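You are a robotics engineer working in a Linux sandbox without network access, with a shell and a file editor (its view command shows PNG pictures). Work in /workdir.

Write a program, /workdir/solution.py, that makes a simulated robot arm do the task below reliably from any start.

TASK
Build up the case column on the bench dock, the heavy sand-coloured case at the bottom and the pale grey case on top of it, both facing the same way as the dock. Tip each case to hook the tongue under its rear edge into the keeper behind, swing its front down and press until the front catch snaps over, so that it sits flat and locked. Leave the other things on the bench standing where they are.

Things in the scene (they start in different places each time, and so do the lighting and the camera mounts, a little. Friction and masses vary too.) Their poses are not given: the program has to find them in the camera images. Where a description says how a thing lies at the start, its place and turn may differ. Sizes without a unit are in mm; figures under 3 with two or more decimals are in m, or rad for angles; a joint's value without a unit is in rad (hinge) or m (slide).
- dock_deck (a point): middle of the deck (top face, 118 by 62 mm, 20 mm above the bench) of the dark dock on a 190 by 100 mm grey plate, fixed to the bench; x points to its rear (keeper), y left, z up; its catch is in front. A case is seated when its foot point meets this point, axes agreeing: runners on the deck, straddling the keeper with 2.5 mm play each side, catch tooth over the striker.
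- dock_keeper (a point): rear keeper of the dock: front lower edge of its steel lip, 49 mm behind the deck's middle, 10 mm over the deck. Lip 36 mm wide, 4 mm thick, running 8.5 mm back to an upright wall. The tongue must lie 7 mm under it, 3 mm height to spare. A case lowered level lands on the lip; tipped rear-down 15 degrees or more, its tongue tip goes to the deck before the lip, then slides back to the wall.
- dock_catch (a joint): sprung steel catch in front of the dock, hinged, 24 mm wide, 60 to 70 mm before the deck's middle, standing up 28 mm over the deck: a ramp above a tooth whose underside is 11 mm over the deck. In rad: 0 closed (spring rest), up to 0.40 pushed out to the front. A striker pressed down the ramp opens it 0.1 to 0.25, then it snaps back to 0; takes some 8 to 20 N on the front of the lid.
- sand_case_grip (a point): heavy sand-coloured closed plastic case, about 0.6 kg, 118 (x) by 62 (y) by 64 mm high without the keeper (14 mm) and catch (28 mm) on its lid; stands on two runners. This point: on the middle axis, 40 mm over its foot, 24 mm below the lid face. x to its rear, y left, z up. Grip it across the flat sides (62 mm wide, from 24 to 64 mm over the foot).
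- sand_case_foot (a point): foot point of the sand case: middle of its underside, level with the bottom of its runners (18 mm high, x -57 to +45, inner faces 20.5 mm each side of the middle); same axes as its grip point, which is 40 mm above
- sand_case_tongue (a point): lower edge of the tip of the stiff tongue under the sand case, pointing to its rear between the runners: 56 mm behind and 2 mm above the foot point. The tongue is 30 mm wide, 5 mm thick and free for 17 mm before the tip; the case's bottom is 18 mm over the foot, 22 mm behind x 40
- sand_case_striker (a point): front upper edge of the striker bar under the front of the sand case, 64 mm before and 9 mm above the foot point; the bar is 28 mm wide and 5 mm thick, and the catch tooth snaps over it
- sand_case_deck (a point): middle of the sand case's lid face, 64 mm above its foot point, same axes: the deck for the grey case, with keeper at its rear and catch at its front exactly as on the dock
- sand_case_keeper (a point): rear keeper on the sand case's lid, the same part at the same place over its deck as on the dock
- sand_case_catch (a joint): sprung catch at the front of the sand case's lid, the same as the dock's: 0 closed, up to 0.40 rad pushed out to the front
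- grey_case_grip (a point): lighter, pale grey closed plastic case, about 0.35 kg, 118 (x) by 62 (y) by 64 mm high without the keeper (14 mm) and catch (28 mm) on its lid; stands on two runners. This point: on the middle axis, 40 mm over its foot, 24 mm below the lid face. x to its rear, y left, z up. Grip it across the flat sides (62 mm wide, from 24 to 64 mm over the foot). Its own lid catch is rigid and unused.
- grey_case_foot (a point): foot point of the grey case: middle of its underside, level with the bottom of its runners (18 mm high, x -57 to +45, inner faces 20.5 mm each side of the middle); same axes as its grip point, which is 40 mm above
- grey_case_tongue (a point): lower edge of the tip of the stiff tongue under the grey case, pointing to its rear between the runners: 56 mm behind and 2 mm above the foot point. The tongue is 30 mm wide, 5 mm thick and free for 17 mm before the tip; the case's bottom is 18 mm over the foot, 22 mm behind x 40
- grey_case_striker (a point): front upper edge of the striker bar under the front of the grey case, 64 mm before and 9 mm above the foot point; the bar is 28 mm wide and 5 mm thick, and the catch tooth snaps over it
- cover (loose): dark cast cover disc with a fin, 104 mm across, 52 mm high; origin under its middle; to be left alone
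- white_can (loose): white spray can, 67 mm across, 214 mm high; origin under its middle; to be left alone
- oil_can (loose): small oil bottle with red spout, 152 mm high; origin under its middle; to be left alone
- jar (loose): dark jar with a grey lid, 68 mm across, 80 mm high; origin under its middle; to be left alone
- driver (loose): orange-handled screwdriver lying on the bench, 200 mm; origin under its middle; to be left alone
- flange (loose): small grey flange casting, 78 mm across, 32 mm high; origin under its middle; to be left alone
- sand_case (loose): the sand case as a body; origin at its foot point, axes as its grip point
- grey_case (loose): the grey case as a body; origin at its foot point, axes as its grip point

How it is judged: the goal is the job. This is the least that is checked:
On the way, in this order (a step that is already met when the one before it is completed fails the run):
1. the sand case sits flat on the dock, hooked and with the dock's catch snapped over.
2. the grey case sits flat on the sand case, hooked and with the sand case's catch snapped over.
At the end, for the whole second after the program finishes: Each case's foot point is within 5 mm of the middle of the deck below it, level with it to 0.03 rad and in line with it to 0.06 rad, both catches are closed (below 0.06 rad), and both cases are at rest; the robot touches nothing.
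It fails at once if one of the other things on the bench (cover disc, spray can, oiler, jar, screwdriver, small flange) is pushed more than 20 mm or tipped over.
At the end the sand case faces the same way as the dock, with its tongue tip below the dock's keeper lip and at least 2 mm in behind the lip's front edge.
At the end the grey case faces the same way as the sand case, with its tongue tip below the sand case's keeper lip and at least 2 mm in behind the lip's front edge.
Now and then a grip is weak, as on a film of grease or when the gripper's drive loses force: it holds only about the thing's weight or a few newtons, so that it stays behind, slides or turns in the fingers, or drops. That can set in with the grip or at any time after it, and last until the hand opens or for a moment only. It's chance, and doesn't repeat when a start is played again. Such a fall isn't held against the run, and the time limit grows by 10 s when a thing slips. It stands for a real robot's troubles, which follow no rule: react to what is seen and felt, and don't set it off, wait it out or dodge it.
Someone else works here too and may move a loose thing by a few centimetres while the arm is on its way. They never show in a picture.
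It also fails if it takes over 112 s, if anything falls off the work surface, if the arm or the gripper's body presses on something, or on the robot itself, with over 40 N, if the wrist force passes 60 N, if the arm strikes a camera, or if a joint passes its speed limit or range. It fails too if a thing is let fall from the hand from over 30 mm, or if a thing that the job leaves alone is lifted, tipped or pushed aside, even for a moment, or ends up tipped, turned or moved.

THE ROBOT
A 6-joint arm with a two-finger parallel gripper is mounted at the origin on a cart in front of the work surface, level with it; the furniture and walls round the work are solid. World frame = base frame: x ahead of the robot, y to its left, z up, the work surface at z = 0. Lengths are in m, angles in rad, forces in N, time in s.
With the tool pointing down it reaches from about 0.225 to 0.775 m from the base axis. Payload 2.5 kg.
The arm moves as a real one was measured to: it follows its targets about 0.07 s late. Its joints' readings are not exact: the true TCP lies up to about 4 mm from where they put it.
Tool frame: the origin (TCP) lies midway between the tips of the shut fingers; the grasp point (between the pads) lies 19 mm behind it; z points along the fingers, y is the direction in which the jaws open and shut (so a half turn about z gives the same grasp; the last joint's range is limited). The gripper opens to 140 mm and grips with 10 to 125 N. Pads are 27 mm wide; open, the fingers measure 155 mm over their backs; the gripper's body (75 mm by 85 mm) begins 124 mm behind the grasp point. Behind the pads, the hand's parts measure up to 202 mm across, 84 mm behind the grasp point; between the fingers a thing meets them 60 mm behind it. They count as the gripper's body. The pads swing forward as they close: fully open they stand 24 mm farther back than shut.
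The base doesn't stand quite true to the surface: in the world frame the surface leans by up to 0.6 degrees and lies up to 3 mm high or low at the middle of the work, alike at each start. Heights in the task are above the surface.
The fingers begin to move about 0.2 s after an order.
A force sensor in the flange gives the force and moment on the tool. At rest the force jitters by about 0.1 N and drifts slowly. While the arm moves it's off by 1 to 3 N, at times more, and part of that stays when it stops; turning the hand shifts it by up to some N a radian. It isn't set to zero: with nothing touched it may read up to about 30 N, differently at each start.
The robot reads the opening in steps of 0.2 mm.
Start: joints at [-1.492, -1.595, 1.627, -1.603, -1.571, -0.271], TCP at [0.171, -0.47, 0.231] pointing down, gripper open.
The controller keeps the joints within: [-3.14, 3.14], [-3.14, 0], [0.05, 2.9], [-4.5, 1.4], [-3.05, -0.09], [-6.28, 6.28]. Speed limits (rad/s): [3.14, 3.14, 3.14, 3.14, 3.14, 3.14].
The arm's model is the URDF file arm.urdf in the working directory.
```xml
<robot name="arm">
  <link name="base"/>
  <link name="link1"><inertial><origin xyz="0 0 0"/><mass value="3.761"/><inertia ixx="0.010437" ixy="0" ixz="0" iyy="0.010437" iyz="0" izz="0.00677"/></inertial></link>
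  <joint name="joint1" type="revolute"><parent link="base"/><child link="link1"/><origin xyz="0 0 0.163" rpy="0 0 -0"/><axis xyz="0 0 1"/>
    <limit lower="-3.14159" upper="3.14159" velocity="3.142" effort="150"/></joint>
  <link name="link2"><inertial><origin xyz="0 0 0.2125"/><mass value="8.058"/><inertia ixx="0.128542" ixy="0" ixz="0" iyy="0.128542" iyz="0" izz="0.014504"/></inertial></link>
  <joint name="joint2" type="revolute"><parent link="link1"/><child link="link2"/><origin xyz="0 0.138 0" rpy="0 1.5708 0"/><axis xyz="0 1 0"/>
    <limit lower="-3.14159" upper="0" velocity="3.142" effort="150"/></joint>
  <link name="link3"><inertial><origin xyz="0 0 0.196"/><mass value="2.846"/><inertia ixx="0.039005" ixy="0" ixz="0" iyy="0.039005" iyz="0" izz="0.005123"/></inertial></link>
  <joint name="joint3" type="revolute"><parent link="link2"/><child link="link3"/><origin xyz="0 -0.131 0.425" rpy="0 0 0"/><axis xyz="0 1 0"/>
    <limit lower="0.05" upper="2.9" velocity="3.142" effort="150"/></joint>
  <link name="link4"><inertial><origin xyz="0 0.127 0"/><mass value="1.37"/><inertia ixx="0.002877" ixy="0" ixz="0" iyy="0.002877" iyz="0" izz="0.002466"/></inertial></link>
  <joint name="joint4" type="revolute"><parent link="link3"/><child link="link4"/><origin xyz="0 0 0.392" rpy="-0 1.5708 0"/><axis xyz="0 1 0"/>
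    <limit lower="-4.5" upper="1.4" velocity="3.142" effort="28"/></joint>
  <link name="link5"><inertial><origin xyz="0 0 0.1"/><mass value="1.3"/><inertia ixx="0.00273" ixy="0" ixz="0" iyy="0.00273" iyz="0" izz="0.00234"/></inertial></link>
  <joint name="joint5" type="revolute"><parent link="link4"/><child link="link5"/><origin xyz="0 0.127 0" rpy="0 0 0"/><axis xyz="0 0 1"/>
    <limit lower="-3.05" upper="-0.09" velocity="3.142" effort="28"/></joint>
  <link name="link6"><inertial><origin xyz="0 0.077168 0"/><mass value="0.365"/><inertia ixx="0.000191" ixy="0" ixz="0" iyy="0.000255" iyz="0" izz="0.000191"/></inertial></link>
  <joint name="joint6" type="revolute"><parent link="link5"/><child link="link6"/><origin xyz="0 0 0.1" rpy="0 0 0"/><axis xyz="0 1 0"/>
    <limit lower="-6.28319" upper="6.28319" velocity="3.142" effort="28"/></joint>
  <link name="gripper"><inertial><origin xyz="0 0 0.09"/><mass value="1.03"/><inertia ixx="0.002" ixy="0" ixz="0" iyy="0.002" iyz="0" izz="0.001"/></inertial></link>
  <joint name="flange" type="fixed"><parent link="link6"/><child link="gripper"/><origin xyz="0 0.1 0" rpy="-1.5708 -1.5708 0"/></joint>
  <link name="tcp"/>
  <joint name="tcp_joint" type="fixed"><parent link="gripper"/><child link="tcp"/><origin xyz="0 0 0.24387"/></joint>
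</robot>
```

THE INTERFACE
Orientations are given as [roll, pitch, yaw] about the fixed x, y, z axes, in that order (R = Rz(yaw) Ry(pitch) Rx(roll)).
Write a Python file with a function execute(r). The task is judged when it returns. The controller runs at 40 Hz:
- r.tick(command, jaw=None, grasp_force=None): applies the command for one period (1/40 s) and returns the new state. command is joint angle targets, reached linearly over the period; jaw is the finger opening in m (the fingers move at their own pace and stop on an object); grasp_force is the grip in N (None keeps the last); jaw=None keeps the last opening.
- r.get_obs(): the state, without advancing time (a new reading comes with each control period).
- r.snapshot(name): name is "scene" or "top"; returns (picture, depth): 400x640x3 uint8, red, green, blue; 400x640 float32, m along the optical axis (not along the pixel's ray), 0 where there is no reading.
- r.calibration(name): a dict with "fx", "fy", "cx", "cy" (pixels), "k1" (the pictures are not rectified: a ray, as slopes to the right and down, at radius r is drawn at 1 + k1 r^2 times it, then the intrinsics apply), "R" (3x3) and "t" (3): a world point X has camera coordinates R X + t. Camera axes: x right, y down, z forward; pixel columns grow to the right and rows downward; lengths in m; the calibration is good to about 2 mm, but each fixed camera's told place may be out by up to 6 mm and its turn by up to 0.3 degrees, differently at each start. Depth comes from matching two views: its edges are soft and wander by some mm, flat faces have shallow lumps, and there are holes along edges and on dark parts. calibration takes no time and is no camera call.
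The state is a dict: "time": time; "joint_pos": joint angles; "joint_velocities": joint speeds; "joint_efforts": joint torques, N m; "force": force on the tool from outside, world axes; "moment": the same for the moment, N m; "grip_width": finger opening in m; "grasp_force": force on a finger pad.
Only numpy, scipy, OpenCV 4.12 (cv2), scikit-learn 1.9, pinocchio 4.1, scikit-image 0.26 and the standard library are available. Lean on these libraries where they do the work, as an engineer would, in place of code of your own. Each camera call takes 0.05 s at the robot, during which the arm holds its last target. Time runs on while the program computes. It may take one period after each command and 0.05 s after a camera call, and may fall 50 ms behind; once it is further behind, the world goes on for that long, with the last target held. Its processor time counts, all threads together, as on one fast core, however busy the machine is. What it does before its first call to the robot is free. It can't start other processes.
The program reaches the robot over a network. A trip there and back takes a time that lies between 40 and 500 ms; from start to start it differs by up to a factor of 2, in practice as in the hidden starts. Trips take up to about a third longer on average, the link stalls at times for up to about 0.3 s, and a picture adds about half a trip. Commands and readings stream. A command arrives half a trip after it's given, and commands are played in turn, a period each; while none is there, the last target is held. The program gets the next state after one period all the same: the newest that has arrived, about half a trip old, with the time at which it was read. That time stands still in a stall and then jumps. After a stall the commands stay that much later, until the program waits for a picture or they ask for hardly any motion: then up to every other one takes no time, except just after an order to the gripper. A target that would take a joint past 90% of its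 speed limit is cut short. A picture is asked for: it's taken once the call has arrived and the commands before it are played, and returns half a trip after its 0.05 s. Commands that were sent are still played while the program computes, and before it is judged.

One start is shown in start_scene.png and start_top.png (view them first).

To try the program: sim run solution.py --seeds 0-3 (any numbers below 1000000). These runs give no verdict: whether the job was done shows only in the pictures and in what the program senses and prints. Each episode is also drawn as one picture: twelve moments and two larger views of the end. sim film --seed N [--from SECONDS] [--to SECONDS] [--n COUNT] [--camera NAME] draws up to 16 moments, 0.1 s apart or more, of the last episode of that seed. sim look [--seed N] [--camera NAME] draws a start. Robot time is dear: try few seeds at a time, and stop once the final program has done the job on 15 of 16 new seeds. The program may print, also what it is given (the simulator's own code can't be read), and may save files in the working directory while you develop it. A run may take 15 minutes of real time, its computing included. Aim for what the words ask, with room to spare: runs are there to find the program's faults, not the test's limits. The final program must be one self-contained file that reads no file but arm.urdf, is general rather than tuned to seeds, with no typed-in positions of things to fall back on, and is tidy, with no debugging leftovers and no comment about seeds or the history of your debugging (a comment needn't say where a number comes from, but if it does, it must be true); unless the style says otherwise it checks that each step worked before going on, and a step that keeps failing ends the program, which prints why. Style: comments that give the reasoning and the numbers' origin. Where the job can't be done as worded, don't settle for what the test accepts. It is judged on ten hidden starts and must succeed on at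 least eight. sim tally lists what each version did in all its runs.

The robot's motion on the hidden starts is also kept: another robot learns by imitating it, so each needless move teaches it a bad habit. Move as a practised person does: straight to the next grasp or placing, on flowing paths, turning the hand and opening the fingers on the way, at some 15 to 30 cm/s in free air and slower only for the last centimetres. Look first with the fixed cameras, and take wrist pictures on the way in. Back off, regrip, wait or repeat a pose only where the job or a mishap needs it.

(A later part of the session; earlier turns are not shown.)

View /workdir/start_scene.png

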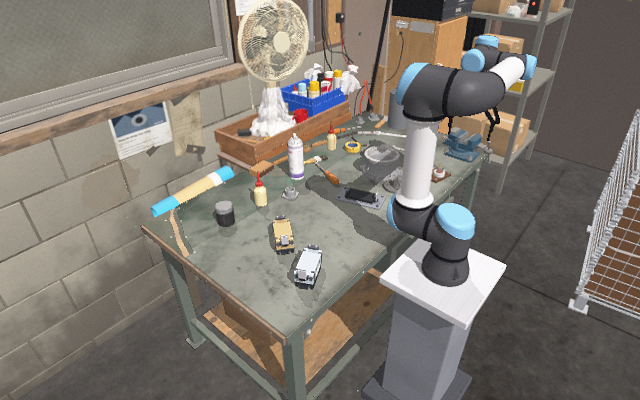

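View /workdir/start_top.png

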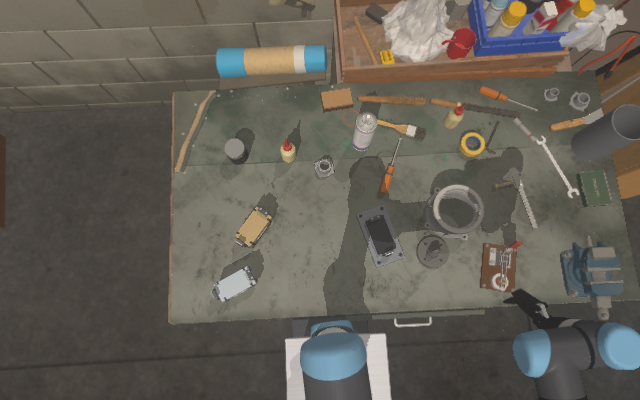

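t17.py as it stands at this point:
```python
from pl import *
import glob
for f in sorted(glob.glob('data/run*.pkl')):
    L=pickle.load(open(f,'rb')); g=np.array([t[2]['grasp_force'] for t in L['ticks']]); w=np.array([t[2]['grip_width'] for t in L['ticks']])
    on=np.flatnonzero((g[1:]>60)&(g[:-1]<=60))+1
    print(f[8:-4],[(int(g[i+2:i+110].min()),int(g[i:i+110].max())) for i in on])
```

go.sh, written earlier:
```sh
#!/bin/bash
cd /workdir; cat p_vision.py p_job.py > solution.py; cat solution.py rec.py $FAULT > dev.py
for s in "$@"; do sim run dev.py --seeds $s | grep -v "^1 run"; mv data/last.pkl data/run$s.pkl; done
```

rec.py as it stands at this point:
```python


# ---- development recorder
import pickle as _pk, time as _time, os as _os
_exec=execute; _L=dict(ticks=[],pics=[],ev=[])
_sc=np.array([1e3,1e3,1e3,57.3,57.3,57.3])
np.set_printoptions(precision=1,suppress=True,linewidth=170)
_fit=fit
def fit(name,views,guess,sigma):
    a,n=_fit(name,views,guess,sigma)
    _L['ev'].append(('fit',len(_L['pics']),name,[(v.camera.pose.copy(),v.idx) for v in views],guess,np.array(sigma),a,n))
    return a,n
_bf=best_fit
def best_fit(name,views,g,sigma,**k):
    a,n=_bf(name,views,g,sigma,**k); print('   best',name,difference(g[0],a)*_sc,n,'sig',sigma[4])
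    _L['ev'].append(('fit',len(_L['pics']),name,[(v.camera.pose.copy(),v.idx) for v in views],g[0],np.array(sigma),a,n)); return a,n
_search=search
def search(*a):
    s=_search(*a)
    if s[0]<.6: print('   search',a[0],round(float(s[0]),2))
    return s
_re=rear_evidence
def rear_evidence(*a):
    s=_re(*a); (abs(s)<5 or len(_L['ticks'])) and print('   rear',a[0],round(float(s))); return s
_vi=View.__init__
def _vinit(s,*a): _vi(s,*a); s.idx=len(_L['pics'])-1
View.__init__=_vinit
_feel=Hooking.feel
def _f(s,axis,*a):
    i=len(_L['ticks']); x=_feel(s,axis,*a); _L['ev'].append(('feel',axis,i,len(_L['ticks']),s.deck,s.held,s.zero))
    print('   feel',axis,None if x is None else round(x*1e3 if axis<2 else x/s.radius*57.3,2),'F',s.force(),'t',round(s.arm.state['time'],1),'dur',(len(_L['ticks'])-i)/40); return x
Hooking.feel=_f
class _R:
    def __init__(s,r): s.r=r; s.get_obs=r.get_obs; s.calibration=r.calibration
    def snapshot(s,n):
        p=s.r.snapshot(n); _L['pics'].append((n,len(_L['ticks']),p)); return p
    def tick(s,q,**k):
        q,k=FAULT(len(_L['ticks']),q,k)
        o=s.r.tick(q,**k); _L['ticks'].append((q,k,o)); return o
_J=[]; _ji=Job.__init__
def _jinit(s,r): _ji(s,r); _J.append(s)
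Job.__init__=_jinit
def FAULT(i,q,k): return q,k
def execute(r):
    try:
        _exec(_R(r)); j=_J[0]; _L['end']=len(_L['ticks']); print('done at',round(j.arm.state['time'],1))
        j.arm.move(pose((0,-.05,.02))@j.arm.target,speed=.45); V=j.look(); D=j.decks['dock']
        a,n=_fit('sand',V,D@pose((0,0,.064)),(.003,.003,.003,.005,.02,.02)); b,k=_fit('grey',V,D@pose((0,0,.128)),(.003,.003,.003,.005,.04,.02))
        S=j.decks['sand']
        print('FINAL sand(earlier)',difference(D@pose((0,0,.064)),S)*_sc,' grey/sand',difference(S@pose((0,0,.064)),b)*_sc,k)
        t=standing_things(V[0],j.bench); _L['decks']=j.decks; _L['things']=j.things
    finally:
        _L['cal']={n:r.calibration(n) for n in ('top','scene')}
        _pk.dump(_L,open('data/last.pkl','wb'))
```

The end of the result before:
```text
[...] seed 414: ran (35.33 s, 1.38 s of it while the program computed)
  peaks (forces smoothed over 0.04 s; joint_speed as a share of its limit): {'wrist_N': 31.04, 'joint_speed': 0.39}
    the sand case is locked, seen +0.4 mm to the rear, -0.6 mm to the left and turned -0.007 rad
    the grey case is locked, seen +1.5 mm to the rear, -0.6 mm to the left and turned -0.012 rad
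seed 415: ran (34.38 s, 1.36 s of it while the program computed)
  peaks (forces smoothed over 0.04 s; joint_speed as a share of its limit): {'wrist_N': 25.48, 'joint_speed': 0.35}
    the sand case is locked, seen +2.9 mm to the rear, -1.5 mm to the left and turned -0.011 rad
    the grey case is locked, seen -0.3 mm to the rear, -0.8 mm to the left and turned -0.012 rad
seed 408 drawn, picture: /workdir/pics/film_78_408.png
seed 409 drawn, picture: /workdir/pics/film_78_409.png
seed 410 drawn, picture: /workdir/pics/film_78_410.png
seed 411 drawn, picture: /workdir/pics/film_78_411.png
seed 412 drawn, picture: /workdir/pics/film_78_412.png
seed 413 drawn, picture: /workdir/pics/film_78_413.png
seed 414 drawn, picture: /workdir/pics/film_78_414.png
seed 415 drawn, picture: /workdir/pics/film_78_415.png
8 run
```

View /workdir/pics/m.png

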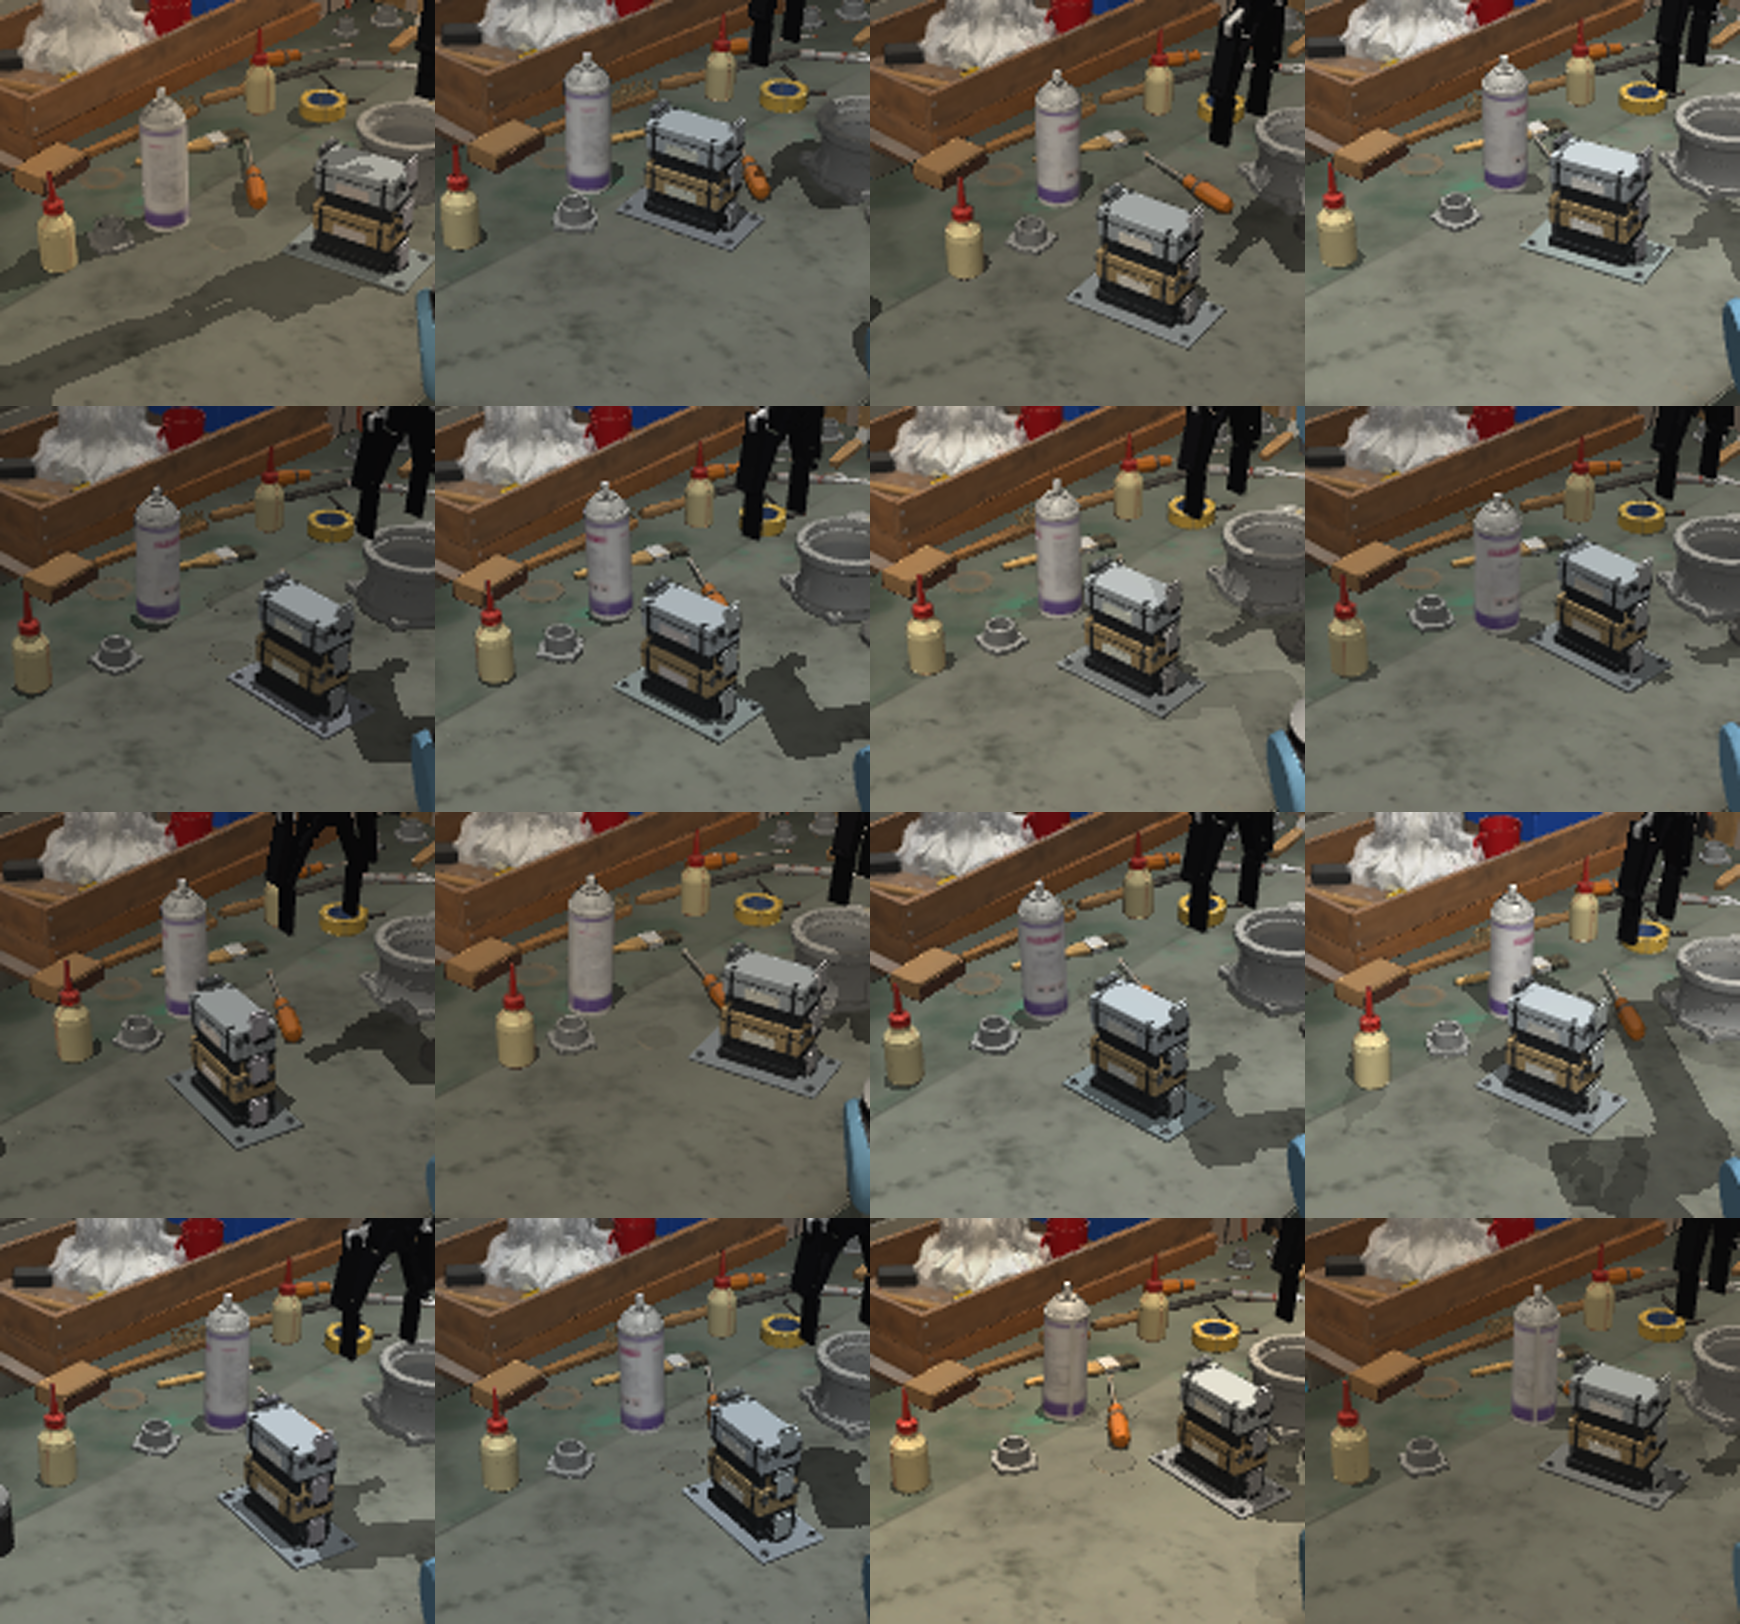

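```bash
cd /workdir; sim tally | tail -4; sed -i "s/S=j.decks\['sand'\]/S=j.decks['sand']; print('sand now',difference(D@pose((0,0,.064)),a)*_sc,n)/" rec.py; ./go.sh 405 411 | grep -v "drawn\|printed:"; python t17.py | grep "^4"
```

```text
version 13, solution.py: 8 runs, on seeds 200-207; peak wrist force 41 N, highest fall 0 mm, largest shift of a thing to be left alone 2 mm
version 14, dev.py: 3 runs, on seeds 203,205-206; peak wrist force 33 N, highest fall 0 mm, largest shift of a thing to be left alone 2 mm
version 15, cap.py: 28 runs, on seeds 106,203,205,300-324; peak wrist force 0 N, highest fall 0 mm, largest shift of a thing to be left alone 3 mm
version 16, solution.py as it stands: 16 runs, on seeds 400-415; peak wrist force 31 N, highest fall 0 mm, largest shift of a thing to be left alone 3 mm
seed 405: ran (33.23 s, 1.33 s of it while the program computed)
  peaks (forces smoothed over 0.04 s; joint_speed as a share of its limit): {'wrist_N': 25.51, 'joint_speed': 0.37}
       best sand [ 2.2 -1.1 -0.  -0.   0.  -2.6] 30 sig 0.0001
       best sand [-0.4  7.7 -0.  -0.  -0.  -0.1] 32 sig 0.0001
       best grey [ 2.5 -0.7 -0.  -0.  -0.  -0. ] 27 sig 0.0001
       best grey [-0.7  7.9 -0.  -0.  -0.  -0.2] 36 sig 0.0001
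       best dock [ 0.6 -3.4  0.   0.   0.   0.6] 46 sig 0.0001
       best dock [-0.5 -0.3 -0.   0.   0.   0.1] 38 sig 2e-05
       best sand [ 1.  -0.5  0.  -0.   0.   0.2] 23 sig 0.0001
       best sand [-2.2 -3.9 -0.8  0.  -0.1 -0.2] 31 sig 0.08
       rear sand 26
       rear sand 12
       feel 1 -0.17 F [-1.   0.3  4.4] t 10.6 dur 1.525
       feel 0 56.18 F [-4.9  0.2  0.3] t 12.1 dur 1.5
       feel 2 -1.02 F [-0.5  1.7  9.2] t 14.6 dur 2.575
       best sand [-0.2 -1.1 -0.9 -0.  -0.  -0.1] 29 sig 0.006
    the sand case is locked, seen -0.2 mm to the rear, -1.1 mm to the left and turned -0.001 rad
       best grey [ 0.3 -0.5 -0.  -0.  -0.   0.1] 30 sig 0.0001
       best grey [ 1.9 -4.4  0.1  0.  -0.8 -0.1] 38 sig 0.08
       rear grey 32
       rear grey 18
       feel 1 0.2 F [-0.7 -0.3  4.6] t 23.0 dur 1.475
       feel 0 59.09 F [-4.2 -0.3  1.1] t 24.9 dur 1.85
       feel 2 -1.0 F [-0.8  1.2  9.7] t 27.6 dur 2.675
       best grey [ 0.7 -0.  -0.6 -0.2  0.1 -0. ] 58 sig 0.006
    the grey case is locked, seen +0.7 mm to the rear, -0.0 mm to the left and turned -0.000 rad
    done at 29.5
    sand now [-1.1 -0.7  0.8 -0.  -0.6 -0.1] [ 0 12]
    FINAL sand(earlier) [-0.2 -1.1 -0.  -0.  -0.  -0.1]  grey/sand [ 0.8 -0.1 -0.8 -0.2  0.5 -0. ] [25 32]
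seed 411: ran (35.95 s, 1.44 s of it while the program computed)
  peaks (forces smoothed over 0.04 s; joint_speed as a share of its limit): {'wrist_N': 27.06, 'joint_speed': 0.62}; upsets: ['sand_case was moved 29 mm at 4.1 s']
       best sand [-0.2 -3.4 -0.   0.   0.  -3.7] 28 sig 0.0001
       best sand [-4.7  7.2  0.  -0.  -0.  -0.5] 32 sig 0.0001
       best sand [ 0.3  0.1  0.   0.   0.  -0.1] 29 sig 2e-05
       best grey [-0.7  1.2 -0.  -0.   0.  -3.8] 33 sig 0.0001
       best grey [-6.2 -6.8 -0.  -0.   0.   0.1] 36 sig 0.0001
       best dock [ 0.2  1.6 -0.   0.   0.  -1.7] 51 sig 0.0001
       best dock [ 0.5 -0.2  0.   0.   0.   0.1] 37 sig 2e-05
       best sand [-12.2 -27.3   0.   -0.    0.    0.2] 30 sig 0.0001
    the sand case has been moved
       best sand [-1.8  3.9 -3.7 -0.1 -1.4 -0.1] 38 sig 0.08
       rear sand 22
       rear sand 15
       feel 1 -0.68 F [-0.4  0.4  4.3] t 10.8 dur 1.625
       feel 0 56.71 F [-3.7  0.6  0.6] t 12.3 dur 1.5
       feel 2 -3.82 F [18.1  5.7 10.5] t 15.2 dur 2.875
       best sand [ 2.3 -0.1 -0.4 -0.1  0.1 -0.1] 61 sig 0.006
    the sand case is locked, seen +2.3 mm to the rear, -0.1 mm to the left and turned -0.001 rad
       best grey [ 0.1 -1.  -0.  -0.   0.  -0.6] 39 sig 0.0001
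       best grey [ 1.7  3.1 -4.7 -0.  -1.7 -0.1] 31 sig 0.08
       rear grey 36
       rear grey 10
       feel 1 -2.03 F [-1.7  1.2  4.4] t 26.1 dur 2.0
       feel 0 57.2 F [-4.1  0.8  0.6] t 27.7 dur 1.625
       feel 2 -1.75 F [-0.3  3.2 11. ] t 30.5 dur 2.775
       best grey [-3.6 -0.3 -1.  -0.2 -0.  -0.3] 58 sig 0.006
    the grey case is locked, seen -3.6 mm to the rear, -0.3 mm to the left and turned -0.005 rad
    done at 32.4
    sand now [-1.5  0.7 -5.8 -0.1 -0.3 -0.4] [ 1 19]
    FINAL sand(earlier) [ 2.3 -0.1 -0.   0.   0.  -0.1]  grey/sand [-3.9 -0.3 -0.9 -0.1 -0.3 -0.2] [28 33]
405 [(81, 82), (82, 83)]
411 [(81, 83), (81, 82)]
```

```bash
cd /workdir && cat solution.py && sim tally | tail -30
```

```bash
cd /workdir && python pl.py pf 411 2>&1 | tail; ls
```

```text
"""Build the case column: hook the sand case onto the dock, then the grey case onto the sand one.

The fixed cameras find dock and cases. Each case is gripped across its sides, carried tipped over
its deck and looked at again there, which measures it against the deck and so cancels the errors of
cameras and arm. The rest goes by feel: tongue down to the deck, back to the keeper's wall, front
down until it is home. A slip leads to a fresh look and another try. Units are m, rad, N and s.
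"""
import cv2
import numpy as np
import pinocchio as pin
from scipy.optimize import approx_fprime, least_squares

cv2.setNumThreads(1)
MM = 1e-3


class Failure(Exception):
    """The job cannot be done; the message says why."""


class Mishap(Exception):
    """A step went wrong in a way that another try may mend."""


# ---------------------------------------------------------------- poses (4 x 4 matrices)

def pose(xyz=(0, 0, 0), rpy=(0, 0, 0)):
    T = np.eye(4)
    T[:3, :3] = pin.rpy.rpyToMatrix(*map(float, rpy))
    T[:3, 3] = xyz
    return T


def pose_from(v):
    """Pose from a shift and a rotation vector."""
    T = np.eye(4)
    T[:3, :3] = pin.exp3(np.asarray(v[3:], float))
    T[:3, 3] = v[:3]
    return T


def difference(A, B):
    """Shift and rotation vector of pose B, in the axes of pose A."""
    D = inv(A) @ B
    return np.r_[D[:3, 3], pin.log3(D[:3, :3])]


def apply(T, points):
    return np.asarray(points) @ T[:3, :3].T + T[:3, 3]


def yaw_of(T):
    return np.arctan2(T[1, 0], T[0, 0])


def wrap(angle):
    return (angle + np.pi) % (2 * np.pi) - np.pi


inv = np.linalg.inv
HALF_TURN = pose(rpy=(0, 0, np.pi))


# ---------------------------------------------------------------- the parts

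HALF_LENGTH, HALF_WIDTH = 59 * MM, 31 * MM      # of a lid and of the dock's deck
CASE_HEIGHT = 64 * MM
DOCK_HEIGHT = 20 * MM

# Both shapes are fitted in their deck frame (middle of the top face, x to the rear).
# Boxes are (low corner, high corner); the first is the one that carries the deck. The sizes are
# the task's; the few it leaves open, such as the plate's 6 mm, are estimated from the pictures.
KEEPER_BOX = [(49, -18, 0), (61, 18, 14)]
CATCH_BOX = [(-70, -12, -12), (-60, 12, 28)]
CASE_BOXES = MM * np.array([[(-59, -31, -46), (59, 31, 0)], KEEPER_BOX, CATCH_BOX,
                            [(-57, -29, -64), (45, 29, -46)]])
DOCK_BOXES = MM * np.array([[(-59, -31, -14), (59, 31, 0)], KEEPER_BOX, CATCH_BOX,
                            [(-95, -50, -20), (95, 50, -14)]])


def cast_rays(boxes, origin, rays):
    """First hit of each ray: distance (in ray lengths, inf for none), box and face axis."""
    steps = 1 / np.where(np.abs(rays) < 1e-9, 1e-9, rays)
    a = (boxes[:, None, 0] - origin) * steps
    b = (boxes[:, None, 1] - origin) * steps
    entry = np.minimum(a, b)
    near, far = entry.max(2), np.maximum(a, b).min(2)
    near[near > far] = np.inf
    box, each = near.argmin(0), np.arange(len(rays))
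    return near[box, each], box, entry[box, each].argmax(1)


def surface_distance(boxes, points):
    """Signed distance of each point from the union of the boxes."""
    d = np.abs(points - boxes.mean(1)[:, None]) - (boxes[:, 1] - boxes[:, 0])[:, None] / 2
    return (np.linalg.norm(np.maximum(d, 0), axis=2) + np.minimum(d.max(2), 0)).min(0)


# ---------------------------------------------------------------- cameras

class Camera:
    def __init__(self, calibration):
        c = calibration
        self.K = np.array([[c["fx"], 0, c["cx"]], [0, c["fy"], c["cy"]], [0, 0, 1]])
        self.k1 = c["k1"]
        to_camera = np.eye(4)
        to_camera[:3, :3], to_camera[:3, 3] = c["R"], c["t"]
        self.pose = inv(to_camera)
        slopes = cv2.initInverseRectificationMap(self.K, np.array([self.k1, 0, 0, 0]), None,
                                                 np.eye(3), (640, 400), cv2.CV_32FC1)
        self.rays = np.dstack([*slopes, np.ones((400, 640), np.float32)])

    def project(self, points):
        p = (points - self.pose[:3, 3]) @ self.pose[:3, :3]
        slopes = p[..., :2] / p[..., 2:]
        slopes = slopes * (1 + self.k1 * (slopes ** 2).sum(-1, keepdims=True))
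        return slopes * self.K.diagonal()[:2] + self.K[:2, 2]


class View:
    """One colour and depth picture."""

    def __init__(self, camera, picture, depth):
        self.camera, self.depth = camera, depth
        self.colour = picture.astype(np.float32)

    def points(self, frame, window=np.s_[:, :]):
        """The depth readings as points in the given frame (NaN where there is none)."""
        depth = np.where(self.depth[window] > 0, self.depth[window], np.nan)
        T = (inv(frame) @ self.camera.pose).astype(np.float32)
        return cv2.transform(self.camera.rays[window] * depth[..., None], T[:3])

    def window(self, deck, margin):
        """The rectangle of pixels round a case or dock at this pose."""
        half = np.array([0.075, 0.035, 0.05]) + margin
        corners = (np.indices((2, 2, 2)).reshape(3, -1).T * 2 - 1) * half - (0, 0, 0.02)
        uv = self.camera.project(apply(deck, corners))
        (u0, v0), (u1, v1) = np.clip([uv.min(0), uv.max(0) + 1], 0, (640, 400)).astype(int)
        return np.s_[min(v0, 398):max(v1, 2), min(u0, 638):max(u1, 2)]

    def sample(self, uv):
        uv = uv.astype(np.float32)
        flat = uv.reshape(-1, uv.shape[-2], 2)
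        colours = cv2.remap(self.colour, flat, None, cv2.INTER_LINEAR, borderMode=cv2.BORDER_REPLICATE)
        return colours.reshape(*uv.shape[:-1], 3)

    def render(self, boxes, deck, window):
        T = inv(deck) @ self.camera.pose
        rays = self.camera.rays[window]
        hits = cast_rays(boxes, T[:3, 3], rays.reshape(-1, 3) @ T[:3, :3].T)
        return [h.reshape(rays.shape[:2]) for h in hits]


def bench_plane(view):
    """Frame on the bench top as this camera sees it, at the middle of the arm's reach."""
    p = view.points(np.eye(4), np.s_[::2, ::2]).reshape(-1, 3)
    reach = np.hypot(p[:, 0], p[:, 1])
    p = p[(p[:, 0] > 0.25) & (reach < 0.8) & (np.abs(p[:, 1]) < 0.45) & (np.abs(p[:, 2]) < 0.025)]
    A = np.c_[p[:, 0] - 0.5, p[:, 1], np.ones(len(p))]
    flat = np.ones(len(p), bool)
    for tolerance in MM * np.array([10, 6, 4, 4, 4]):
        plane = np.linalg.lstsq(A[flat], p[flat, 2], rcond=None)[0]
        flat = np.abs(A @ plane - p[:, 2]) < tolerance
    return pose((0.5, 0, plane[2]), (plane[1], -plane[0], 0))


def has_colour(name, rgb):
    """Rough colour classes, loose enough for tinted light and for shadow."""
    warmth = (rgb[..., 0] - rgb[..., 2]) / (rgb.max(-1) + 1)
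    brightness = rgb.mean(-1)
    if name == "sand":
        return (warmth > 0.24) & (brightness > 40)
    if name == "grey":
        return (np.abs(warmth) < 0.24) & (brightness > 55)
    return brightness < 105


def boxes_of(name):
    return DOCK_BOXES if name == "dock" else CASE_BOXES


# ---------------------------------------------------------------- finding and fitting

GRID = 5 * MM                                   # of the coarse search: under two pixels


def deck_templates():
    """For every 10 degrees of turn: +1 over a deck, -1 on a rim round it, as grid kernels."""
    u, v = GRID * np.mgrid[-16:17, -16:17]
    for yaw in np.radians(np.arange(0, 180, 10)):
        x, y = u * np.cos(yaw) + v * np.sin(yaw), v * np.cos(yaw) - u * np.sin(yaw)
        out = np.maximum(np.abs(x) - HALF_LENGTH, np.abs(y) - HALF_WIDTH)
        deck, rim = out < 0, (out > 4 * MM) & (out < 14 * MM)
        yield yaw, (0.7 * deck / deck.sum() - 0.3 * rim / rim.sum()).astype(np.float32)


TEMPLATES = list(deck_templates())


def search(name, views, bench, heights, centre, radius):
    """Best level placing of a deck near `centre`: (score up to 1, pose up to a half turn).

    Each cell of a level grid is looked up in the pictures: +1 if the right colour is seen at that
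    very spot, -1 if something else is or the camera sees through it, 0 if it is hidden."""
    middle = apply(inv(bench), centre)
    steps = np.arange(-radius, radius, GRID)
    x, y = np.meshgrid(middle[0] + steps, middle[1] + steps, indexing="ij")
    best = (-1, None)
    for height in heights:
        cells = apply(bench, np.dstack([x, y, np.full_like(x, height)]))
        votes = np.zeros((len(views), *x.shape), np.float32)
        for view, vote in zip(views, votes):
            uv = view.camera.project(cells).astype(np.float32)
            depth = cv2.remap(view.depth, uv, None, cv2.INTER_NEAREST)
            rise = 1 - depth / apply(inv(view.camera.pose), cells)[..., 2]
            rise *= view.camera.pose[2, 3] - height
            vote[:] = np.where((rise > -0.01) & has_colour(name, view.sample(uv)), 1, -1)
            vote[(depth == 0) | (rise > 0.012)] = 0
        votes = votes.sum(0) / np.maximum(np.abs(votes).sum(0), 1)
        for yaw, template in TEMPLATES:
            score = cv2.filter2D(votes, -1, template, borderType=cv2.BORDER_CONSTANT)
            i = np.unravel_index(score.argmax(), score.shape)
            if score[i] > best[0]:
                best = (score[i], bench @ pose((x[i], y[i], height), (0, 0, yaw)))
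    return best


def outline(name, eye):
    """Short pieces of the edges seen from `eye`, as (start, end, direction from light to dark)."""
    pieces = []

    def add(start, end, out, count):
        ends = np.linspace(start, end, count + 1)
        pieces.extend((a, b, out) for a, b in zip(ends, ends[1:]))

    for s in (-1, 1):
        side_seen = s * eye[1] > HALF_WIDTH
        if name == "dock":
            # Its walls are as dark as its deck, so a wall that faces the camera ends at its foot.
            z = -14 if side_seen else 0
            add((-54, 31 * s, z), (54, 31 * s, z), (0, -s, 0), 8)
            add((-90, 49.5 * s, -14), (90, 49.5 * s, -14), (0, s, 0), 8)
            add((94.5 * s, -45, -14), (94.5 * s, 45, -14), (s, 0, 0), 4)
            for t in (-1, 1):
                z = -14 if t * eye[0] > HALF_LENGTH else 0
                add((59 * t, 21 * s, z), (59 * t, 29 * s, z), (-t, 0, 0), 1)
                # The bolts, measured in the pictures, show in shadow when the plate's rim does not.
                for u in (-1, 1):
                    add((82 * t + 5 * u, 38 * s - 3, -14), (82 * t + 5 * u, 38 * s + 3, -14), (-u, 0, 0), 1)
            continue
        # Measured in the pictures: the lid's face ends 0.7 mm inside its stated size, dark straps
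        # cross it 42 to 48 mm from the middle, and the walls' colour ends 40 mm under it.
        add((-39, 30.3 * s, 0), (39, 30.3 * s, 0), (0, s, 0), 6)
        add((-58.3, 2 * s, 0), (-58.3, 18 * s, 0), (-1, 0, 0), 1)
        for t in (-1, 1):
            add((50 * t, 30.3 * s, 0), (57 * t, 30.3 * s, 0), (0, s, 0), 1)
            add((58.3 * t, 21 * s, 0), (58.3 * t, 29 * s, 0), (t, 0, 0), 1)
            for x, out in ((42 * t, t), (48 * t, -t)):
                add((x, 23 * s, 0), (x, 30 * s, 0), (out, 0, 0), 1)
                if side_seen:
                    add((x, 31 * s, -4), (x, 31 * s, -36), (out, 0, 0), 2)
            if side_seen:
                add((28 * t, 31 * s, -40), (40 * t, 31 * s, -40), (0, 0, -1), 1)
                add((50 * t, 31 * s, -40), (57 * t, 31 * s, -40), (0, 0, -1), 1)
            # An upright corner shows against the background if just one of its walls is seen.
            if side_seen != (t * eye[0] > HALF_LENGTH):
                out = (t, 0, 0) if side_seen else (0, s, 0)
                add((59 * t, 31 * s, -4), (59 * t, 31 * s, -36), out, 2)
    return MM * np.array(pieces, float)


def find_edges(view, name, deck, reach):
    """Colour steps within `reach` pixels of the modelled edges.

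    Each piece is judged by its own colours, as the arm's shadow falls across the cases. Returns
    the pieces' middles (deck frame), their normals in the picture and, for up to four steps each,
    the distance along the normal and the strength (0 to 1)."""
    eye = (inv(deck) @ view.camera.pose)[:3, 3]
    start, end, out = outline(name, eye).transpose(1, 0, 2)
    middle = (start + end) / 2
    along = view.camera.project(apply(deck, np.linspace(start, end, 5, axis=1)))
    centre, tangent = along[:, 2], along[:, -1] - along[:, 0]
    length = np.linalg.norm(tangent, axis=1)
    normal = np.c_[-tangent[:, 1], tangent[:, 0]] / length[:, None]
    # How far a step of 1 mm across the edge moves in the picture: little if it is seen edge-on.
    outward = ((view.camera.project(apply(deck, middle + out)) - centre) * normal).sum(1)
    normal *= np.sign(outward)[:, None]

    u, v = np.clip(centre, 0, (639, 399)).round().astype(int).T
    expected = apply(inv(view.camera.pose) @ deck, middle)[:, 2]
    usable = (length > 1.2) & (np.abs(outward) > 0.1)
    usable &= (view.depth[v, u] == 0) | (view.depth[v, u] > expected - 0.02)
    usable &= cast_rays(boxes_of(name)[:3], eye, middle - eye)[0] > 0.997

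    # A step is blurred over about 2 pixels: it lies where the change over that span is half done.
    step, span = 0.25, 8
    offsets = np.arange(-reach - 1.25, reach + 1.3, step)
    profile = view.sample(along[:, :, None] + offsets[:, None] * normal[:, None, None]).mean(1)
    inner, change = profile[:, :-span], profile[:, span:] - profile[:, :-span]
    size = np.linalg.norm(change, axis=2)
    peak = (size[:, 1:-1] >= size[:, :-2]) & (size[:, 1:-1] > size[:, 2:]) & (size[:, 1:-1] > 20)
    if name != "dock":
        peak &= has_colour(name, inner[:, 1:-1])
    piece, k = np.nonzero(peak & usable[:, None])
    k = k + 1
    ramp = profile[piece[:, None], k[:, None] + np.arange(span + 1)] - inner[piece, k][:, None]
    done = np.clip(np.einsum("nsc,nc->ns", ramp, change[piece, k]) / size[piece, k][:, None] ** 2, 0, 1)
    place, strength = np.zeros_like(size), np.zeros_like(size)
    place[piece, k] = offsets[k + span] - step * (done.sum(1) - 0.5)
    strength[piece, k] = np.sqrt(np.minimum(size[piece, k] / 80, 1))
    # A step the wrong way (lighter, or warmer on the sand case) is more likely a seam or a shadow.
    strength[change @ ((1, 0, -1) if name == "sand" else (1, 1, 1)) > 0] *= 0.4
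    kept = np.unique(piece)
    best = kept[:, None], np.argsort(-strength[kept], axis=1)[:, :4]
    distance = (centre[kept] * normal[kept]).sum(1)
    return middle[kept], normal[kept], distance[:, None] + place[best], strength[best]


def surface_points(view, name, deck, margin):
    """World points of the thing's colour that lie within `margin` of its modelled body."""
    window = view.window(deck, margin)
    p = view.points(deck, window)
    keep = has_colour(name, view.colour[window])
    # Readings along a colour edge are smeared between near and far.
    keep = cv2.erode(keep.astype(np.uint8), np.ones((3, 3))).astype(bool) & np.isfinite(p[..., 0])
    p = p[keep]
    p = p[np.abs(surface_distance(boxes_of(name)[:1], p)) < margin]
    return apply(deck, p[::1 + len(p) // 250])


# Fixed trial offsets for `fit`, in standard deviations.
SCATTER = np.random.default_rng(0).standard_normal((2500, 6))
< truncated lines 333-909 >
...not sure:
            aside = coordinates(self.arm.target)
            side = np.arctan2(*self.decks[name][1::-1, 3]) - 0.7
            aside[:5] = 0.42 * np.cos(side), 0.42 * np.sin(side), 0.26, 0, 0
            self.travel(tool_at(aside), rise=0.05)
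            deck, sure = self.locate(name, 0.4)
        if not sure:
            raise Failure(f"the {name} case is not to be seen standing upright")
        self.decks[name] = deck

    def check_place(self, name):
        """From over the case, see whether someone has moved it while the arm was on its way."""
        views = self.look("scene")
        guesses = [self.decks[name], *self.candidates(name, views, [CASE_HEIGHT], 0.17)]
        deck, agree = best_fit(name, views, guesses, RESTING, head_start=3)
        if agree < WELL_SEEN:
            self.find_again(name)
            self.hover(name)
        elif np.abs(difference(self.decks[name], deck) / (1, 1, 1, 10, 10, 10)).max() > 4 * MM:
            print(f"the {name} case has been moved")
            self.decks[name] = deck

    def seat(self, name):
        return self.decks[BELOW[name]] @ pose((0, 0, CASE_HEIGHT))

    def posture(self, name):
        """How the case is believed to lie: "seated", "hooked" (its front still up) or "loose".

        Flat at this height and this near its seat, it can only be between keeper and catch."""
        x, y, z, roll, pitch, yaw = np.abs(difference(self.seat(name), self.decks[name]))
        if x < 7 * MM and y < 10 * MM and z < 6 * MM and pitch < 0.04 and yaw < 0.12:
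            return "seated"
        tip = apply(inv(self.decks[BELOW[name]]) @ self.decks[name], TIP)
        in_line = y < 4.5 * MM and yaw < 0.05 and roll < 0.06
        return "hooked" if in_line and abs(tip[0] - WALL_X) < 6 * MM and tip[2] < 8 * MM else "loose"

    def inspect(self, name, pressed):
        """Look at a case that was left on its deck. What was felt counts if the arm hides it."""
        # It sits flat, or the catch's ramp holds it at about 0.13 rad, or its tongue is on the lip.
        postures = ((0, 0), (0, 0.13), (12 * MM, 0.02))
        guesses = [self.decks[BELOW[name]] @ tipped(TIP[0], z, tilt) for z, tilt in postures]
        sigma = (1.5 * MM, 2 * MM, 1.5 * MM, 0.005, 0.006, 0.015)
        self.decks[name], agree = best_fit(name, self.look(), guesses, sigma, head_start=3 * pressed)
        if agree < WELL_SEEN and pressed:
            self.decks[name] = self.seat(name)
        elif agree < WELL_SEEN or self.posture(name) == "loose":
            self.find_again(name)

    # ------------------------------------------------------------ the hand

    def travel(self, tool, rise=0.0):
        if np.abs(tool - self.arm.target).max() > 1e-4:
            self.arm.follow(self.arm.route(tool, self.obstacles(), rise=rise))

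    def open_hand(self, opening=OPEN):
        arm = self.arm
        arm.opening = opening
        arm.set_jaw(opening, FIRM)
        if not arm.wait(lambda: arm.state["grip_width"] > 0.068, 3):
            raise Failure("the gripper does not open")
        self.held = None

    def between_fingers(self):
        return abs(self.arm.state["grip_width"] - 2 * HALF_WIDTH) < 4 * MM

    def firm(self):
        return self.between_fingers() and self.arm.state["grasp_force"] > 0.75 * FIRM

    def check_grip(self):
        if not self.firm():
            raise Mishap("the grip has gone weak" if self.between_fingers() else "the case has left the hand")

    def choose_grasp(self, name):
        """Tool pose and opening: the hand's way round that turns the wrist least and leaves it
        range for the carry, at the case's middle unless a neighbour leaves too little room."""
        deck, arm = self.decks[name], self.arm
        carry = wrap(yaw_of(self.seat(name)) - yaw_of(deck))

        def effort(grasp):
            turn, wrist = arm.turn_to(deck @ grasp)
            return abs(turn) + abs(wrist - arm.joints[5]) + 10 * (abs(wrist - carry) > 5.3)

        grasp = min((GRASP, GRASP @ HALF_TURN), key=effort)
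        obstacles = self.obstacles(but=name)

        def room(option):
            x, opening = option
            outside = clearance(deck @ pose((x, 0, 0)) @ grasp, obstacles, opening)
            return min(opening / 2 - HALF_WIDTH, outside) - 0.3 * abs(x)

        # 110 mm leaves 24 mm beside each wall, for an error of some 10 mm in cameras and arm.
        x, opening = max([(x, w) for x in (0, -0.018, 0.018) for w in (0.11, 0.1, 0.09)], key=room)
        return deck @ pose((x, 0, 0)) @ grasp, opening

    def hover(self, name):
        """Go over the case, setting the fingers on the way."""
        tool, opening = self.choose_grasp(name)
        self.arm.opening = opening
        self.arm.set_jaw(opening)
        self.travel(tool @ pose((0, 0, -HOVER)))

    def pick(self, name):
        """Grip the case across its flat sides."""
        arm = self.arm
        self.hover(name)
        if self.on_bench(self.decks[name]):
            self.check_place(name)
        tool, arm.opening = self.choose_grasp(name)
        arm.set_jaw(arm.opening)
        arm.move(tool @ pose((0, 0, -HOVER)), tool, overlap=0.5, speed=0.2)
        self.held = inv(tool) @ self.decks[name]
        arm.set_jaw(0, FIRM)
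        if not arm.wait(self.firm, 2):
            self.open_hand(arm.opening)
            raise Mishap("the fingers found no firm grip")

    def back_out(self, name):
        """Undo the hooking with a light grip: front up, tongue out from under the lip, lift."""
        arm, deck = self.arm, self.decks[BELOW[name]]
        case = inv(deck) @ arm.target @ self.held
        tip = apply(case, TIP)
        tilted = pose(tip + (0, 0, MM), (0, TILT, yaw_of(case))) @ pose(-TIP)
        out = pose((min(0, ENTRY_X - tip[0]), 0, 0)) @ tilted
        arm.set_jaw(0, LIGHT)
        arm.move(*[deck @ T @ inv(self.held) for T in (tilted, out, raised(out, LOOK_Z))], overlap=0.2, speed=0.06)
        arm.set_jaw(0, FIRM)
        arm.wait(self.firm, 1)
        arm.settle()

    def near_keeper(self, name):
        tip = apply(inv(self.decks[BELOW[name]]) @ self.arm.target @ self.held, TIP)
        return bool(np.all(np.abs(tip - (0.05, 0, 0)) < (0.02, 0.035, 0.02)))

    def free_place(self, name):
        """The nearest place on the bench for the held case: where it stood, if it is still there."""
        here = laid_flat(self.arm.target @ self.held, self.bench, CASE_HEIGHT)
        if self.on_bench(self.decks[name]) and np.linalg.norm((here - self.decks[name])[:3, 3]) < 0.04:
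            return self.decks[name]
        obstacles = self.obstacles(but=name)
        shifts = 0.025 * (np.indices((25, 25)).reshape(2, -1).T - 12)
        for shift in shifts[np.argsort(np.linalg.norm(shifts, axis=1))]:
            deck = laid_flat(pose((*shift, 0)) @ here, self.bench, CASE_HEIGHT)
            x, y = deck[:2, 3]
            within = x > 0.35 and abs(y) < 0.38 and np.hypot(x, y) < 0.7
            if within and clearance(deck @ inv(self.held), obstacles, OPEN, self.held) > 0.03:
                return deck
        raise Failure("there is no free place to set the case down")

    def set_down(self, name):
        """Stand a badly held case on the bench, by feel, as it may hang 30 mm low in the fingers."""
        arm, deck = self.arm, self.free_place(name)
        tool = deck @ inv(self.held)

        def still_there():
            if not self.between_fingers():
                raise Mishap("the case has left the hand")

        height = 0.04
        if np.linalg.norm((tool - arm.target)[:2, 3]) < 0.04:
            height = np.clip((arm.target - tool)[2, 3], 0, height)
            arm.move(raised(tool, height), speed=0.1, check=still_there)
        else:
            arm.follow(arm.route(raised(tool, height), self.obstacles(but=name), self.held), still_there)
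        arm.settle()
        still_there()
        Hooking(arm, deck @ pose((0, 0, -CASE_HEIGHT)), self.held, TIP[0], height, 0).stand()

    def let_go(self, name):
        """After a mishap: leave the case where it can stand, and rise clear of it."""
        arm = self.arm
        if self.held is not None:
            arm.settle()
            try:
                if self.between_fingers() and self.near_keeper(name):
                    self.back_out(name)
                if self.between_fingers():
                    self.set_down(name)
            except Mishap as mishap:
                print(f"{name} case: {mishap}")
            self.decks[name] = arm.target @ self.held
            self.open_hand()
        # The fingertips go 50 mm over the lid of whatever the case could be standing on.
        over_seat = np.linalg.norm((arm.target - self.seat(name))[:2, 3]) < 0.13
        lid = self.seat(name)[2, 3] + 0.02 if over_seat else CASE_HEIGHT
        arm.move(raised(arm.target, max(0, lid + 0.05 - arm.target[2, 3])))

    def withdraw(self):
        """Lift the hand off the case and take it to the right, out of both cameras' way."""
        lifted = raised(self.arm.target, max(0, self.seat("grey")[2, 3] + 0.06 - self.arm.target[2, 3]))
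        self.arm.move(lifted, pose((-0.03, -0.13, 0.01)) @ lifted, overlap=0.55)

    # ------------------------------------------------------------ the steps

    def place(self, name):
        """Carry the held case to its deck, hook it on, press it home and let go of it. True if the
        case was felt to go home."""
        arm, deck = self.arm, self.decks[BELOW[name]]
        if self.near_keeper(name):
            self.back_out(name)
        tool = deck @ tipped(ENTRY_X, LOOK_Z, TILT) @ inv(self.held)
        arm.follow(arm.route(tool, self.obstacles(but=name), self.held, rise=0.045), self.check_grip)

        # Cameras and arm can disagree by 10 mm, and there are 2.5 mm of play. Seeing the case in
        # the same cameras as the deck, and right over it, cancels those errors.
        views = self.look()
        arm.send(arm.target)
        self.check_grip()
        expected = arm.target @ self.held
        case, agree = fit_held(name, views, expected)
        _, _, sunk, _, turned, _ = difference(expected, case)
        # A case that has turned or sunk this much may still be loose, so it is gripped afresh.
        if agree < WELL_SEEN or abs(turned) > 0.08 or abs(sunk) > 12 * MM:
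            raise Mishap("the case has shifted in the fingers")
        if sum(rear_evidence(name, view, case) for view in views) < -15:
            raise Mishap("the case is held back to front")
        self.held = inv(arm.target) @ case

        hooking = Hooking(arm, deck, self.held, ENTRY_X, LOOK_Z, TILT)
        hooking.touch_down(2.5 * MM)
        hooking.slide_in()
        pressed = hooking.swing_down()
        self.decks[name] = self.seat(name)
        self.open_hand()
        return pressed

    def press_front(self, name):
        """Press a hooked case home with the shut fingertips, just behind its lid's catch. They
        follow the swing: going straight down, their friction would hold the lid back."""
        arm, deck = self.arm, self.decks[BELOW[name]]
        tilt = max(0, difference(self.seat(name), self.decks[name])[4])
        above = deck @ tipped(TIP[0], LOOK_Z, tilt)
        tools = [above @ pose((-0.03, 0, 0)) @ DOWN @ turn for turn in (np.eye(4), HALF_TURN)]
        tool = min(tools, key=lambda T: abs(arm.turn_to(T)[0]))
        arm.opening = 0
        arm.set_jaw(0, FIRM)
        self.travel(tool)
        if not arm.wait(lambda: arm.state["grip_width"] < 0.01, 2):
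            raise Failure("the gripper does not close")
        arm.settle()
        hooking = Hooking(arm, deck, inv(tool) @ above, TIP[0], LOOK_Z, tilt)
        hooking.touch_down(9 * MM)
        return hooking.swing_down()

    def install(self, name, following):
        """Lock one case on its deck, going on each time from the way it is seen to lie."""
        for _ in range(TRIES):
            try:
                if self.posture(name) == "loose":
                    self.pick(name)
                    pressed = self.place(name)
                else:
                    pressed = self.press_front(name)
                if pressed and following:
                    # One look from over the next case serves for both.
                    self.hover(following)
                else:
                    self.withdraw()
                self.inspect(name, pressed)
                if pressed and self.posture(name) == "seated":
                    self.decks[name] = laid_flat(self.decks[name], self.decks[BELOW[name]], CASE_HEIGHT)
                    x, y, _, _, _, yaw = difference(self.seat(name), self.decks[name])
                    print(f"the {name} case is locked, seen {x / MM:+.1f} mm to the rear, {y / MM:+.1f} mm to the "
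                          f"left and turned {yaw:+.3f} rad")
                    return
                print(f"the {name} case is not locked yet")
            except Mishap as mishap:
                print(f"{name} case: {mishap}")
                self.let_go(name)
                self.find_again(name)
        raise Failure(f"the {name} case could not be seated in {TRIES} tries")


def execute(r):
    job = Job(r)
    try:
        job.survey()
        job.install("sand", following="grey")
        job.install("grey", following=None)
    except Failure as failure:
        print(f"stopped: {failure}")
versions 1-5: 11 runs
version 6, dev.py: 1 runs, on seeds 18; peak wrist force 40 N, highest fall 0 mm, largest shift of a thing to be left alone 2 mm
version 7, dev.py: 1 runs, on seeds 2; peak wrist force 31 N, highest fall 0 mm, largest shift of a thing to be left alone 0 mm
version 8, dev.py: 1 runs, on seeds 11; peak wrist force 28 N, highest fall 1 mm, largest shift of a thing to be left alone 0 mm
version 9, dev.py: 6 runs, on seeds 100-105; peak wrist force 30 N, highest fall 0 mm, largest shift of a thing to be left alone 1 mm
version 10, dev.py: 1 runs, on seeds 106; peak wrist force 36 N, highest fall 0 mm, largest shift of a thing to be left alone 0 mm
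version 11, dev.py: 1 runs, on seeds 106; peak wrist force 19 N, highest fall 1 mm, largest shift of a thing to be left alone 0 mm
version 12, dev.py: 1 runs, on seeds 106; peak wrist force 28 N, highest fall 30 mm, largest shift of a thing to be left alone 0 mm
version 13, solution.py: 8 runs, on seeds 200-207; peak wrist force 41 N, highest fall 0 mm, largest shift of a thing to be left alone 2 mm
version 14, dev.py: 3 runs, on seeds 203,205-206; peak wrist force 33 N, highest fall 0 mm, largest shift of a thing to be left alone 2 mm
version 15, cap.py: 28 runs, on seeds 106,203,205,300-324; peak wrist force 0 N, highest fall 0 mm, largest shift of a thing to be left alone 3 mm
version 16, solution.py as it stands: 16 runs, on seeds 400-415; peak wrist force 31 N, highest fall 0 mm, largest shift of a thing to be left alone 3 mm
version 17, dev.py: 2 runs, on seeds 405,411; peak wrist force 27 N, highest fall 0 mm, largest shift of a thing to be left alone 1 mm
```

```text
a1.py
arm.urdf
cap.py
data
dev.py
exp.py
f1.py
f2.py
f3.py
f4.py
go.sh
o1
o2
old.py
p_exp.py
pics
pl.py
rec.py
solution.py
start_scene.png
start_top.png
t1.py
t10.py
t11.py
t12.py
t13.py
t14.py
t15.py
t16.py
t17.py
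t2.py
t3.py
t4.py
t5.py
t6.py
t7.py
t8.py
t9.py
viz.py
z.py
```

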